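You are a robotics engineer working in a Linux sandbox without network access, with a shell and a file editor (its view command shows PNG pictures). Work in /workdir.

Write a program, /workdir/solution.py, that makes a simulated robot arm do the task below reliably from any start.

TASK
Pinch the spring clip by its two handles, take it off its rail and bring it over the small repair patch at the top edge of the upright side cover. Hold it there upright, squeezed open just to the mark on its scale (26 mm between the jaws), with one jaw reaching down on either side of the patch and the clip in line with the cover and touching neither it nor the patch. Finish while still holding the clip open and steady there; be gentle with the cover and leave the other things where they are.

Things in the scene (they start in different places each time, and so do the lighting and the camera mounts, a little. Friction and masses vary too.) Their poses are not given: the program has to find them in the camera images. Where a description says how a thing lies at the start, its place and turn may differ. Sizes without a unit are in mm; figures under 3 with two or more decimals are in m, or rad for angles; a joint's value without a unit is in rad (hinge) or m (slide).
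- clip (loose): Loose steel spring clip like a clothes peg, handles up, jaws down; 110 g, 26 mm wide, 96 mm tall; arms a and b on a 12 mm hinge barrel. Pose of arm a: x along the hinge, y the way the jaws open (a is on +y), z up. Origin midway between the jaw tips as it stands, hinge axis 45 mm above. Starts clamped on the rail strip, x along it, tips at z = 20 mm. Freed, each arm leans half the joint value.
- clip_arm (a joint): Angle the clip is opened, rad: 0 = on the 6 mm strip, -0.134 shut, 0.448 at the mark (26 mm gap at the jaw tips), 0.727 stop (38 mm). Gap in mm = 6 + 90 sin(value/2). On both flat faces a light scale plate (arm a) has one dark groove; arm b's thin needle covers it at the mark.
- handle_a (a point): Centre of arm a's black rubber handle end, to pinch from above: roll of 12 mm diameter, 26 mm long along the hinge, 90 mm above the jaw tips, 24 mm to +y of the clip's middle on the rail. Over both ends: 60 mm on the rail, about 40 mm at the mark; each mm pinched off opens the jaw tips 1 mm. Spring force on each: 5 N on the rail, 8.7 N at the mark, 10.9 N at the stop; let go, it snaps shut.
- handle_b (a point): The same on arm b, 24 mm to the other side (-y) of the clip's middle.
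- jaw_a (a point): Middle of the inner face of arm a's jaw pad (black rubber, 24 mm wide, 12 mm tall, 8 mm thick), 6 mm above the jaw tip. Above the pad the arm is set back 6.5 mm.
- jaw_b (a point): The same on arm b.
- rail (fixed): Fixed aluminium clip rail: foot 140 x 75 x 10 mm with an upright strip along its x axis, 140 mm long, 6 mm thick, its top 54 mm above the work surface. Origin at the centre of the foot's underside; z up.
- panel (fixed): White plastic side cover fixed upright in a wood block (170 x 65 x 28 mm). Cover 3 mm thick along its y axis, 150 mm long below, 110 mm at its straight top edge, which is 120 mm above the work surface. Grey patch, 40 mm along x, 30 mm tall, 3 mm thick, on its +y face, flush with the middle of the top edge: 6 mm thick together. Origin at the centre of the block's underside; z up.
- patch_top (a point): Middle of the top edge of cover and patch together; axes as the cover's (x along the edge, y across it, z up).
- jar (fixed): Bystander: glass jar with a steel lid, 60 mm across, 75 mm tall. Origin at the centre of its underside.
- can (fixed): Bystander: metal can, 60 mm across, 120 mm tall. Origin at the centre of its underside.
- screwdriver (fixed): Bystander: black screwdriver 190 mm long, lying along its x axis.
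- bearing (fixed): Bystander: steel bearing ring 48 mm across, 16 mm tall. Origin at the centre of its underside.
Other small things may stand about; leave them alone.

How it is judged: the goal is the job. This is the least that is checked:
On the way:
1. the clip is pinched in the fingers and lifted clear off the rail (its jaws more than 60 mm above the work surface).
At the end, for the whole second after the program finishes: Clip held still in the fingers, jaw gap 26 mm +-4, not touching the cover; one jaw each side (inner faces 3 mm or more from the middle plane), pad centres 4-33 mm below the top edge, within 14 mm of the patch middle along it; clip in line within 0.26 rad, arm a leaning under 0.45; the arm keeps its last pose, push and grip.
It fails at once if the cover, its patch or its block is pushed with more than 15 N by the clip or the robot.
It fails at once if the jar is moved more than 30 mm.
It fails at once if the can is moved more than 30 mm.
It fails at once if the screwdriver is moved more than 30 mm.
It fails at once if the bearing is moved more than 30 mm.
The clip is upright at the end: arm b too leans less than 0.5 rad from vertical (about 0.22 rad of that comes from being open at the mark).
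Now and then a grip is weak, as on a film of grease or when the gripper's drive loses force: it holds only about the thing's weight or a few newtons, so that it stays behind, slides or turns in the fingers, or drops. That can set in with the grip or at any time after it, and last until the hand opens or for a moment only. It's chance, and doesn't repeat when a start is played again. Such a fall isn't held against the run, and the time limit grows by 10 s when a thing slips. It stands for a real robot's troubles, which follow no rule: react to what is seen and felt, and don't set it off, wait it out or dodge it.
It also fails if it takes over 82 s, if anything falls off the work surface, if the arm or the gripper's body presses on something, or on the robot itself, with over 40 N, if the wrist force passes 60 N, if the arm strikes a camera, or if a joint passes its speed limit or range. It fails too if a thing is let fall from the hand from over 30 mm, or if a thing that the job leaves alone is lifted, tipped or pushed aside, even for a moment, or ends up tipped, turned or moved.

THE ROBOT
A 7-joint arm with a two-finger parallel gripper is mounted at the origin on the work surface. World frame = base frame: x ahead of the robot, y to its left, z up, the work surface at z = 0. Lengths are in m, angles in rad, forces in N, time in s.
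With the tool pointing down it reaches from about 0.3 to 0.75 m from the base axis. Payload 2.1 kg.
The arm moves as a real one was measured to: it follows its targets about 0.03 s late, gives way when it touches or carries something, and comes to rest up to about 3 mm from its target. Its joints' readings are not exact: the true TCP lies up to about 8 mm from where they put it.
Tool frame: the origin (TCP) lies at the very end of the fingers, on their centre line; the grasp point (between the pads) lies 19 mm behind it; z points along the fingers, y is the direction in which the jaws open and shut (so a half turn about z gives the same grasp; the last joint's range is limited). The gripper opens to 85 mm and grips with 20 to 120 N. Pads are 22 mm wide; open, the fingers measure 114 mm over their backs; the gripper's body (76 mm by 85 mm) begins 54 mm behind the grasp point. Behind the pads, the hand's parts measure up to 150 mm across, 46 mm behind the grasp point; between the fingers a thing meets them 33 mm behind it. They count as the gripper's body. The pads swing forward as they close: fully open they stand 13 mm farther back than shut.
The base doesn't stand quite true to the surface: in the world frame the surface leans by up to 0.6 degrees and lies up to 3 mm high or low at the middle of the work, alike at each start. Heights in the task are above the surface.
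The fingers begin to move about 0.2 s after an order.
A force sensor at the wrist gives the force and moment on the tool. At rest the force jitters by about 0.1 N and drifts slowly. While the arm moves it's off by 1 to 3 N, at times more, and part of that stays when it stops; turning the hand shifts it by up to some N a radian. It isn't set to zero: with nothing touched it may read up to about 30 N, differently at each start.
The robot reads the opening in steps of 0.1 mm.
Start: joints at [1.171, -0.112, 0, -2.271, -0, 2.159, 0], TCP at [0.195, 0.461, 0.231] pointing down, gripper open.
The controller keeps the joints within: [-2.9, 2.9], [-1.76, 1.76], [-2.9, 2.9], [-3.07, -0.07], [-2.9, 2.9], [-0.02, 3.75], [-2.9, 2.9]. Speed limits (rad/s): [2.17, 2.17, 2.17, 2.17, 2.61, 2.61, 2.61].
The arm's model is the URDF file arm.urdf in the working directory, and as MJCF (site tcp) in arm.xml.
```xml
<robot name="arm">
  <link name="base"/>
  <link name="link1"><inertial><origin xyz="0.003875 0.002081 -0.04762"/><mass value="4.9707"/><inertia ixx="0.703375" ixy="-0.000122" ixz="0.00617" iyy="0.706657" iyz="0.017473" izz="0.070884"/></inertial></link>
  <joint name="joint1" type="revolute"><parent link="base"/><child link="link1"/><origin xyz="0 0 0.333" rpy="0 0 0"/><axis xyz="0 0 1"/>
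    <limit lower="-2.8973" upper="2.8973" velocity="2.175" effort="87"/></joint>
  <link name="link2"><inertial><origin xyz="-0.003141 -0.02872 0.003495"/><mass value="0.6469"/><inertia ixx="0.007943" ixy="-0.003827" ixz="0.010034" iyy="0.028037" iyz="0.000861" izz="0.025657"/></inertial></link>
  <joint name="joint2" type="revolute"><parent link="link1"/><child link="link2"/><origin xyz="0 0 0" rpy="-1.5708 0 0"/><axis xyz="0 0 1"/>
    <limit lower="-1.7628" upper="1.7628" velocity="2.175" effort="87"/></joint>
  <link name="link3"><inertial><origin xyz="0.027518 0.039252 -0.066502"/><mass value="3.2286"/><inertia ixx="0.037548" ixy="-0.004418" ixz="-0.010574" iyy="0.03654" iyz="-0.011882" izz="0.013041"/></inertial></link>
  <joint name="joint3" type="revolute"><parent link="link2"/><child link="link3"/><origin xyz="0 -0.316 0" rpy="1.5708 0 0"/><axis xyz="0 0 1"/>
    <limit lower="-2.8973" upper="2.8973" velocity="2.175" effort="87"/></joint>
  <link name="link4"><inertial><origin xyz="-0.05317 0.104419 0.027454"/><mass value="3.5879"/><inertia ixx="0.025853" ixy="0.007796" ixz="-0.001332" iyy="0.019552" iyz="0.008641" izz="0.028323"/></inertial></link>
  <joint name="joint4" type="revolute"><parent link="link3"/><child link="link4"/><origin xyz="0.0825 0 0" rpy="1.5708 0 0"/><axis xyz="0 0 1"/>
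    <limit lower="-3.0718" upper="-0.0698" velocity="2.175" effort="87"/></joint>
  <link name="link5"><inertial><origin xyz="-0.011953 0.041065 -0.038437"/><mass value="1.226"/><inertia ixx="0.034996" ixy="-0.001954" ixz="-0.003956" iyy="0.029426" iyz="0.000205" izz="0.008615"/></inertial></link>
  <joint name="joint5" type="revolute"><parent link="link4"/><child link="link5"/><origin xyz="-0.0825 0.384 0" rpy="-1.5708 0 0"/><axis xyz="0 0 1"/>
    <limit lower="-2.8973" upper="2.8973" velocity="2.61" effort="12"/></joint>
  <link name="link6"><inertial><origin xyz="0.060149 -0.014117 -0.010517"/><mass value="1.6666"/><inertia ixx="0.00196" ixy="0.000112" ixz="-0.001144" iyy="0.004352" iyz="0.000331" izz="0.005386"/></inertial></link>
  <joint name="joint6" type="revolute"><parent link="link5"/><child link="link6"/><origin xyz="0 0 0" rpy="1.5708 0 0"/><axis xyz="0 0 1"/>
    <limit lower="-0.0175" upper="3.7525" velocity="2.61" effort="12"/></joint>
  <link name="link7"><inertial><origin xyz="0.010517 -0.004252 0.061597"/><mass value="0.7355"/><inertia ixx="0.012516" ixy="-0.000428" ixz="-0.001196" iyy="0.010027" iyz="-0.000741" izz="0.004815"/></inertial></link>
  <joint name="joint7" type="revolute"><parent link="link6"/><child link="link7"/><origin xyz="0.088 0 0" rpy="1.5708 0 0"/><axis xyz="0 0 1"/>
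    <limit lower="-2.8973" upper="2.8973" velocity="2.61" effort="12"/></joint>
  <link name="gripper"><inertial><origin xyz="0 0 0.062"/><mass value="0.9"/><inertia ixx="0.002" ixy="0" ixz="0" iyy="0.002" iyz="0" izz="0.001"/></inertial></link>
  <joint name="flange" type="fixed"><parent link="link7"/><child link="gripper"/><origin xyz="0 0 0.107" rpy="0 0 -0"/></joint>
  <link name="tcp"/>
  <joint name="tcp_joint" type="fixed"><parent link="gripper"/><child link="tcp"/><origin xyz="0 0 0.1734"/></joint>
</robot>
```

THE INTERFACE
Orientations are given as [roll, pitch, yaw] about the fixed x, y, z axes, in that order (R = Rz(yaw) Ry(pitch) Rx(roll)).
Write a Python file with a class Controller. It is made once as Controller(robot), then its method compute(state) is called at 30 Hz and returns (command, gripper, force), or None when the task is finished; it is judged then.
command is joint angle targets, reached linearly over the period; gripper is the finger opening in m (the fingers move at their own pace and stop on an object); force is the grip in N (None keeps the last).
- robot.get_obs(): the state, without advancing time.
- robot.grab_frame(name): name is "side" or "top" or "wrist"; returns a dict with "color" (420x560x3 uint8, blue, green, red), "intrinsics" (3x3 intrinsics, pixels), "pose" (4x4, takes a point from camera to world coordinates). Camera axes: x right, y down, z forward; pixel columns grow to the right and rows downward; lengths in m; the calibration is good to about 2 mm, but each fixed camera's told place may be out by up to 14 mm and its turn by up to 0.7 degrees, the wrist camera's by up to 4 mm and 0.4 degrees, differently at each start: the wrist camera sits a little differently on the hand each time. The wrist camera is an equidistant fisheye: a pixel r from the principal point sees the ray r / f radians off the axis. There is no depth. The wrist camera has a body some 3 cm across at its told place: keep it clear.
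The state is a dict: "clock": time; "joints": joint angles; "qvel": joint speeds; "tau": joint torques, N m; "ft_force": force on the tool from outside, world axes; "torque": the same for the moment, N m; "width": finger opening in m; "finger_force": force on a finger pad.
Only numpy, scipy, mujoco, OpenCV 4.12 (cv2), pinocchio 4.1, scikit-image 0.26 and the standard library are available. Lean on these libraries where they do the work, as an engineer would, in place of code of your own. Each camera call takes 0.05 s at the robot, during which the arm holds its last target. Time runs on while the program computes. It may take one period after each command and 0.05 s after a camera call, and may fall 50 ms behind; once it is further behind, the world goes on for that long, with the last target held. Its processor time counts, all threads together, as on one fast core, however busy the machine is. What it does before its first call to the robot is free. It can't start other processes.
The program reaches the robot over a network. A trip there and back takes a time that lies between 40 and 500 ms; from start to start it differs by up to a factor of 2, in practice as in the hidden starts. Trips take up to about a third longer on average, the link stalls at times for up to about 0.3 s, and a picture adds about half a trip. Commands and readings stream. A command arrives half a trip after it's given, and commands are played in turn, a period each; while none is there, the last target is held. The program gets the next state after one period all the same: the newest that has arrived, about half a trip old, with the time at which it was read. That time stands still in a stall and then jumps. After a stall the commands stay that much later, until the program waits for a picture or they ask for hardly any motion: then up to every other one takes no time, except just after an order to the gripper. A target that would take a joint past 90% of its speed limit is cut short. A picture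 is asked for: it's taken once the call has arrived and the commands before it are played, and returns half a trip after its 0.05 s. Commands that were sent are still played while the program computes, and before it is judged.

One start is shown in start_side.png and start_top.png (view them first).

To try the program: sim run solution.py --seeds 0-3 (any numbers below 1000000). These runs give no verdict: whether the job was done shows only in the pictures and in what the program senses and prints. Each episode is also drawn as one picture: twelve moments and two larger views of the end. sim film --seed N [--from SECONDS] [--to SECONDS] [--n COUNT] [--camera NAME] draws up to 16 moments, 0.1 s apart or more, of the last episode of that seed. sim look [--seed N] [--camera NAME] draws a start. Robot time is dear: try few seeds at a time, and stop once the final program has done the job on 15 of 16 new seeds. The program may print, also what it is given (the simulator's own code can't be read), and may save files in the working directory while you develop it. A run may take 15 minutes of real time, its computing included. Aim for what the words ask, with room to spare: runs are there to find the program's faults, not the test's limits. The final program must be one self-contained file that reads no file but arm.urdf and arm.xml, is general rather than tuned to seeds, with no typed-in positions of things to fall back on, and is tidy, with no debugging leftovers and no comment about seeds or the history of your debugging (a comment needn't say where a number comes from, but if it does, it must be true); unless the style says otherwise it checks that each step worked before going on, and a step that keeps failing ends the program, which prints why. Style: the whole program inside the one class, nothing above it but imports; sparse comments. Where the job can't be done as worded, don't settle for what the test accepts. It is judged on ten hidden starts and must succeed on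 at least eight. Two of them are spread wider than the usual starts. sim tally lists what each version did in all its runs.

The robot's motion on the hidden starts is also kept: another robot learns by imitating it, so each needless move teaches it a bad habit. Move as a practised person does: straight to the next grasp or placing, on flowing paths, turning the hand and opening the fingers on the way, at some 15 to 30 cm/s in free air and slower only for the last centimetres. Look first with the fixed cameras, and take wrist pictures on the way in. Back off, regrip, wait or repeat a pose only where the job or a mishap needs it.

View /workdir/start_side.png

View /workdir/start_top.png

```bash
cd /workdir; ls -la; cat arm.xml; sim --help; nproc; python -V
```

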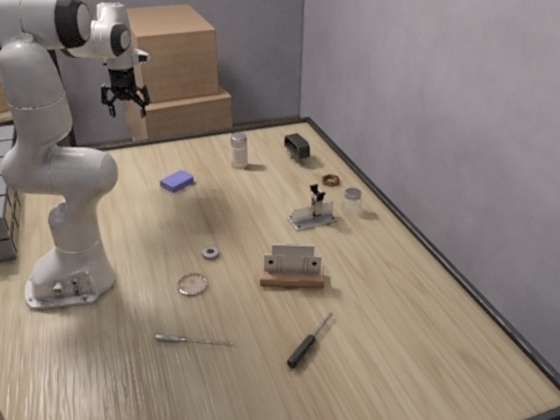

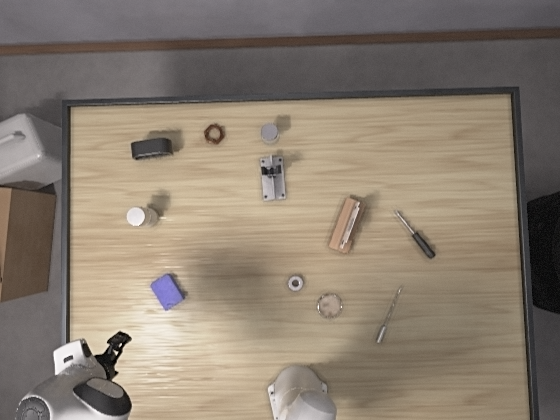

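```text
total 580
drwxr-xr-x  3 agent agent   4096 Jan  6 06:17 .
drwxr-xr-x 23 root  root    4096 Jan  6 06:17 ..
-rw-r--r--  1 agent agent   3563 Jan  1  1970 arm.urdf
-rw-r--r--  1 agent agent   2533 Jan  1  1970 arm.xml
drwxr-xr-x  2 agent agent   4096 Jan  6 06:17 pics
-rw-r--r--  1 agent agent 285780 Jan  1  1970 start_side.png
-rw-r--r--  1 agent agent 284942 Jan  1  1970 start_top.png
<mujoco model="arm">
  <compiler angle="radian" eulerseq="XYZ"/>
  <worldbody>
    <body name="link1" pos="0 0 0.333" euler="0 0 0">
      <joint name="joint1" axis="0 0 1" range="-2.8973 2.8973" armature="0.123"/>
      <inertial pos="0.003875 0.002081 -0.04762" mass="4.9707" fullinertia="0.703375 0.706657 0.070884 -0.000122 0.00617 0.017473"/>
      <body name="link2" pos="0 0 0" euler="-1.5708 0 0">
        <joint name="joint2" axis="0 0 1" range="-1.7628 1.7628" armature="0.0255"/>
        <inertial pos="-0.003141 -0.02872 0.003495" mass="0.6469" fullinertia="0.007943 0.028037 0.025657 -0.003827 0.010034 0.000861"/>
        <body name="link3" pos="0 -0.316 0" euler="1.5708 0 0">
          <joint name="joint3" axis="0 0 1" range="-2.8973 2.8973" armature="0.111"/>
          <inertial pos="0.027518 0.039252 -0.066502" mass="3.2286" fullinertia="0.037548 0.03654 0.013041 -0.004418 -0.010574 -0.011882"/>
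          <body name="link4" pos="0.0825 0 0" euler="1.5708 0 0">
            <joint name="joint4" axis="0 0 1" range="-3.0718 -0.0698" armature="0.152"/>
            <inertial pos="-0.05317 0.104419 0.027454" mass="3.5879" fullinertia="0.025853 0.019552 0.028323 0.007796 -0.001332 0.008641"/>
            <body name="link5" pos="-0.0825 0.384 0" euler="-1.5708 0 0">
              <joint name="joint5" axis="0 0 1" range="-2.8973 2.8973" armature="0.0913"/>
              <inertial pos="-0.011953 0.041065 -0.038437" mass="1.226" fullinertia="0.034996 0.029426 0.008615 -0.001954 -0.003956 0.000205"/>
              <body name="link6" pos="0 0 0" euler="1.5708 0 0">
                <joint name="joint6" axis="0 0 1" range="-0.0175 3.7525" armature="0.111"/>
                <inertial pos="0.060149 -0.014117 -0.010517" mass="1.6666" fullinertia="0.00196 0.004352 0.005386 0.000112 -0.001144 0.000331"/>
                <body name="link7" pos="0.088 0 0" euler="1.5708 0 0">
                  <joint name="joint7" axis="0 0 1" range="-2.8973 2.8973" armature="0.0353"/>
                  <inertial pos="0.010517 -0.004252 0.061597" mass="0.7355" fullinertia="0.012516 0.010027 0.004815 -0.000428 -0.001196 -0.000741"/>
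                  <body name="gripper" pos="0 0 0.107" euler="0 0 -0">
                    <inertial pos="0 0 0.062" mass="0.9" diaginertia="0.002 0.002 0.001"/>
                    <site name="tcp" pos="0 0 0.1734"/>
                  </body>
                </body>
              </body>
            </body>
          </body>
        </body>
      </body>
    </body>
  </worldbody>
</mujoco>usage: sim [-h] {run,look,film,tally} ...

positional arguments:
  {run,look,film,tally}

options:
  -h, --help            show this help message and exit
4
Python 3.13.15
```

```bash
cd /workdir; sim run --help; sim look --help; sim film --help; sim tally; ls pics; sim look --seed 1; sim look --seed 1 --camera wrist; ls pics
```

```text
usage: sim run [-h] [--seeds SEEDS] [--film] program

positional arguments:
  program

options:
  -h, --help     show this help message and exit
  --seeds SEEDS
  --film
usage: sim look [-h] [--seed SEED] [--camera CAMERA]

options:
  -h, --help       show this help message and exit
  --seed SEED
  --camera CAMERA
usage: sim film [-h] [--seed SEED] [--from START] [--to STOP] [--n N]
                [--camera CAMERA]

options:
  -h, --help       show this help message and exit
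  --seed SEED
  --from START
  --to STOP
  --n N
  --camera CAMERA
no runs yet
picture: /workdir/pics/look_1.png
picture: /workdir/pics/look_2.png
look_1.png
look_2.png
```

View /workdir/pics/look_1.png

View /workdir/pics/look_2.png

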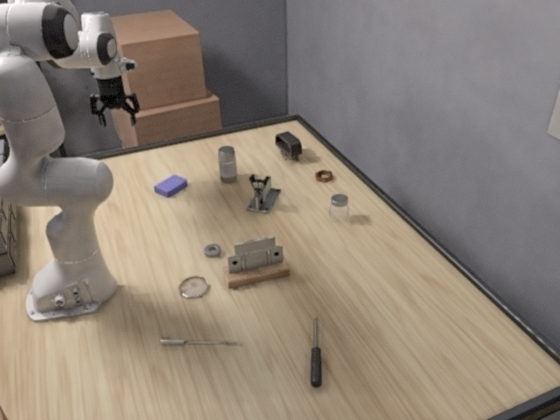

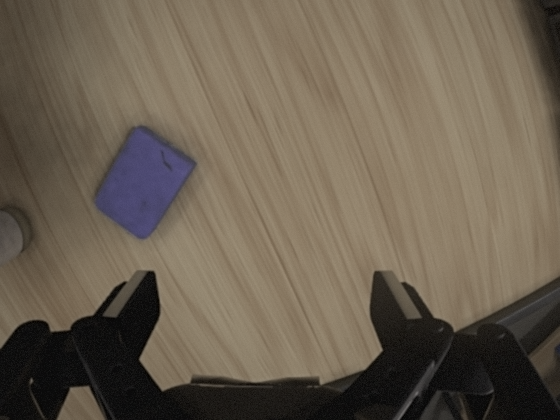

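```bash
cd /workdir; mkdir -p dev/starts; cat > dev/probe.py <<'E'
import pickle, glob, time, numpy as np
class Controller:
    def __init__(s, robot):
        s.r=robot
    def compute(s, st):
        d={'state':st}
        for n in ('side','top','wrist'):
            d[n]=s.r.grab_frame(n); print(n, s.r.get_obs()['clock'])
        k=len(glob.glob('/workdir/dev/starts/*.pkl'))
        pickle.dump(d,open('/workdir/dev/starts/%d.pkl'%time.time_ns(),'wb'))
        np.set_printoptions(precision=4,suppress=True)
        print(st)
        for n in ('side','top','wrist'): print(n,d[n].keys(),d[n]['intrinsics'],d[n]['pose'])
        return None
E
time sim run dev/probe.py --seeds 0-1; ls dev/starts pics
```

```text
seed 0: ran (3.41 s)
  peaks (forces smoothed over 0.04 s; joint_speed as a share of its limit): {'wrist_N': 0.08, 'joint_speed': 0.0}
  printed:
    side 0.4917
    top 1.1833
    wrist 1.9
    {'clock': 0.0, 'joints': array([ 1.171 , -0.1126,  0.    , -2.2731, -0.    ,  2.1587,  0.    ]), 'qvel': array([-0.0007,  0.0001, -0.0004, -0.0002,  0.0002,  0.0008,  0.0003]), 'tau': array([  0.1063, -26.3357,   0.0198,  23.2779,   0.5817,   2.7447,
            -0.0578]), 'ft_force': array([  4.9293,   9.4017, -15.7433]), 'torque': array([ 0.236 , -0.2898, -0.1004]), 'finger_force': 0.0, 'width': 0.08544500000000001}
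    side dict_keys(['color', 'intrinsics', 'pose']) [[515.3998   0.     284.5374]
     [  0.     515.3998 206.3433]
     [  0.       0.       1.    ]] [[ 0.9272 -0.203   0.3147  0.0998]
     [-0.3744 -0.5158  0.7706 -1.151 ]
     [ 0.0059 -0.8323 -0.5543  0.9192]
     [ 0.      0.      0.      1.    ]]
    top dict_keys(['color', 'intrinsics', 'pose']) [[385.3065   0.     284.381 ]
     [  0.     385.3065 209.0437]
     [  0.       0.       1.    ]] [[-0.013  -0.9969  0.0779  0.4877]
     [-0.9999  0.0127 -0.005   0.0019]
     [ 0.004  -0.078  -0.9969  1.2368]
     [ 0.      0.      0.      1.    ]]
    wrist dict_keys(['color', 'intrinsics', 'pose']) [[376.1415   0.     277.6929]
     [  0.     376.1415 205.3498]
     [  0.       0.       1.    ]] [[-0.9207  0.3747  0.1094  0.1638]
     [ 0.3904  0.8835  0.259   0.3955]
     [ 0.0004  0.2812 -0.9597  0.3744]
     [ 0.      0.      0.      1.    ]]
seed 1: ran (3.89 s)
  peaks (forces smoothed over 0.04 s; joint_speed as a share of its limit): {'wrist_N': 0.08, 'joint_speed': 0.0}
  printed:
    side 0.5667
    top 1.4167
    wrist 2.3167
    {'clock': 0.0, 'joints': array([ 1.171 , -0.1126,  0.    , -2.2731, -0.    ,  2.1587, -0.    ]), 'qvel': array([-0.0006,  0.0003,  0.0008,  0.0003,  0.0003,  0.0004,  0.0005]), 'tau': array([  0.1091, -26.3145,   0.03  ,  23.3031,   0.6006,   2.7528,
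            -0.0582]), 'ft_force': array([ 1.3801, -9.0145, -4.061 ]), 'torque': array([-0.0985,  0.0304, -0.1113]), 'finger_force': 0.0, 'width': 0.08544500000000001}
    side dict_keys(['color', 'intrinsics', 'pose']) [[515.3998   0.     284.5374]
     [  0.     515.3998 206.3433]
     [  0.       0.       1.    ]] [[ 0.918  -0.2391  0.3163  0.0992]
     [-0.396  -0.5133  0.7614 -1.1371]
     [-0.0197 -0.8243 -0.5659  0.9357]
     [ 0.      0.      0.      1.    ]]
    top dict_keys(['color', 'intrinsics', 'pose']) [[385.3065   0.     284.381 ]
     [  0.     385.3065 209.0437]
     [  0.       0.       1.    ]] [[-0.0202 -0.996   0.0875  0.4593]
     [-0.9998  0.0204  0.0023  0.0152]
     [-0.0041 -0.0874 -0.9962  1.252 ]
     [ 0.      0.      0.      1.    ]]
    wrist dict_keys(['color', 'intrinsics', 'pose']) [[376.1415   0.     277.6929]
     [  0.     376.1415 205.3498]
     [  0.       0.       1.    ]] [[-0.9207  0.3747  0.1094  0.1638]
     [ 0.3904  0.8835  0.259   0.3955]
     [ 0.0004  0.2812 -0.9597  0.3744]
     [ 0.      0.      0.      1.    ]]
2 run
dev/starts:
1799216276430343800.pkl
1799216277700691406.pkl

pics:
look_1.png
look_2.png

real	0m11.241s
user	0m0.033s
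sys	0m0.008s
```

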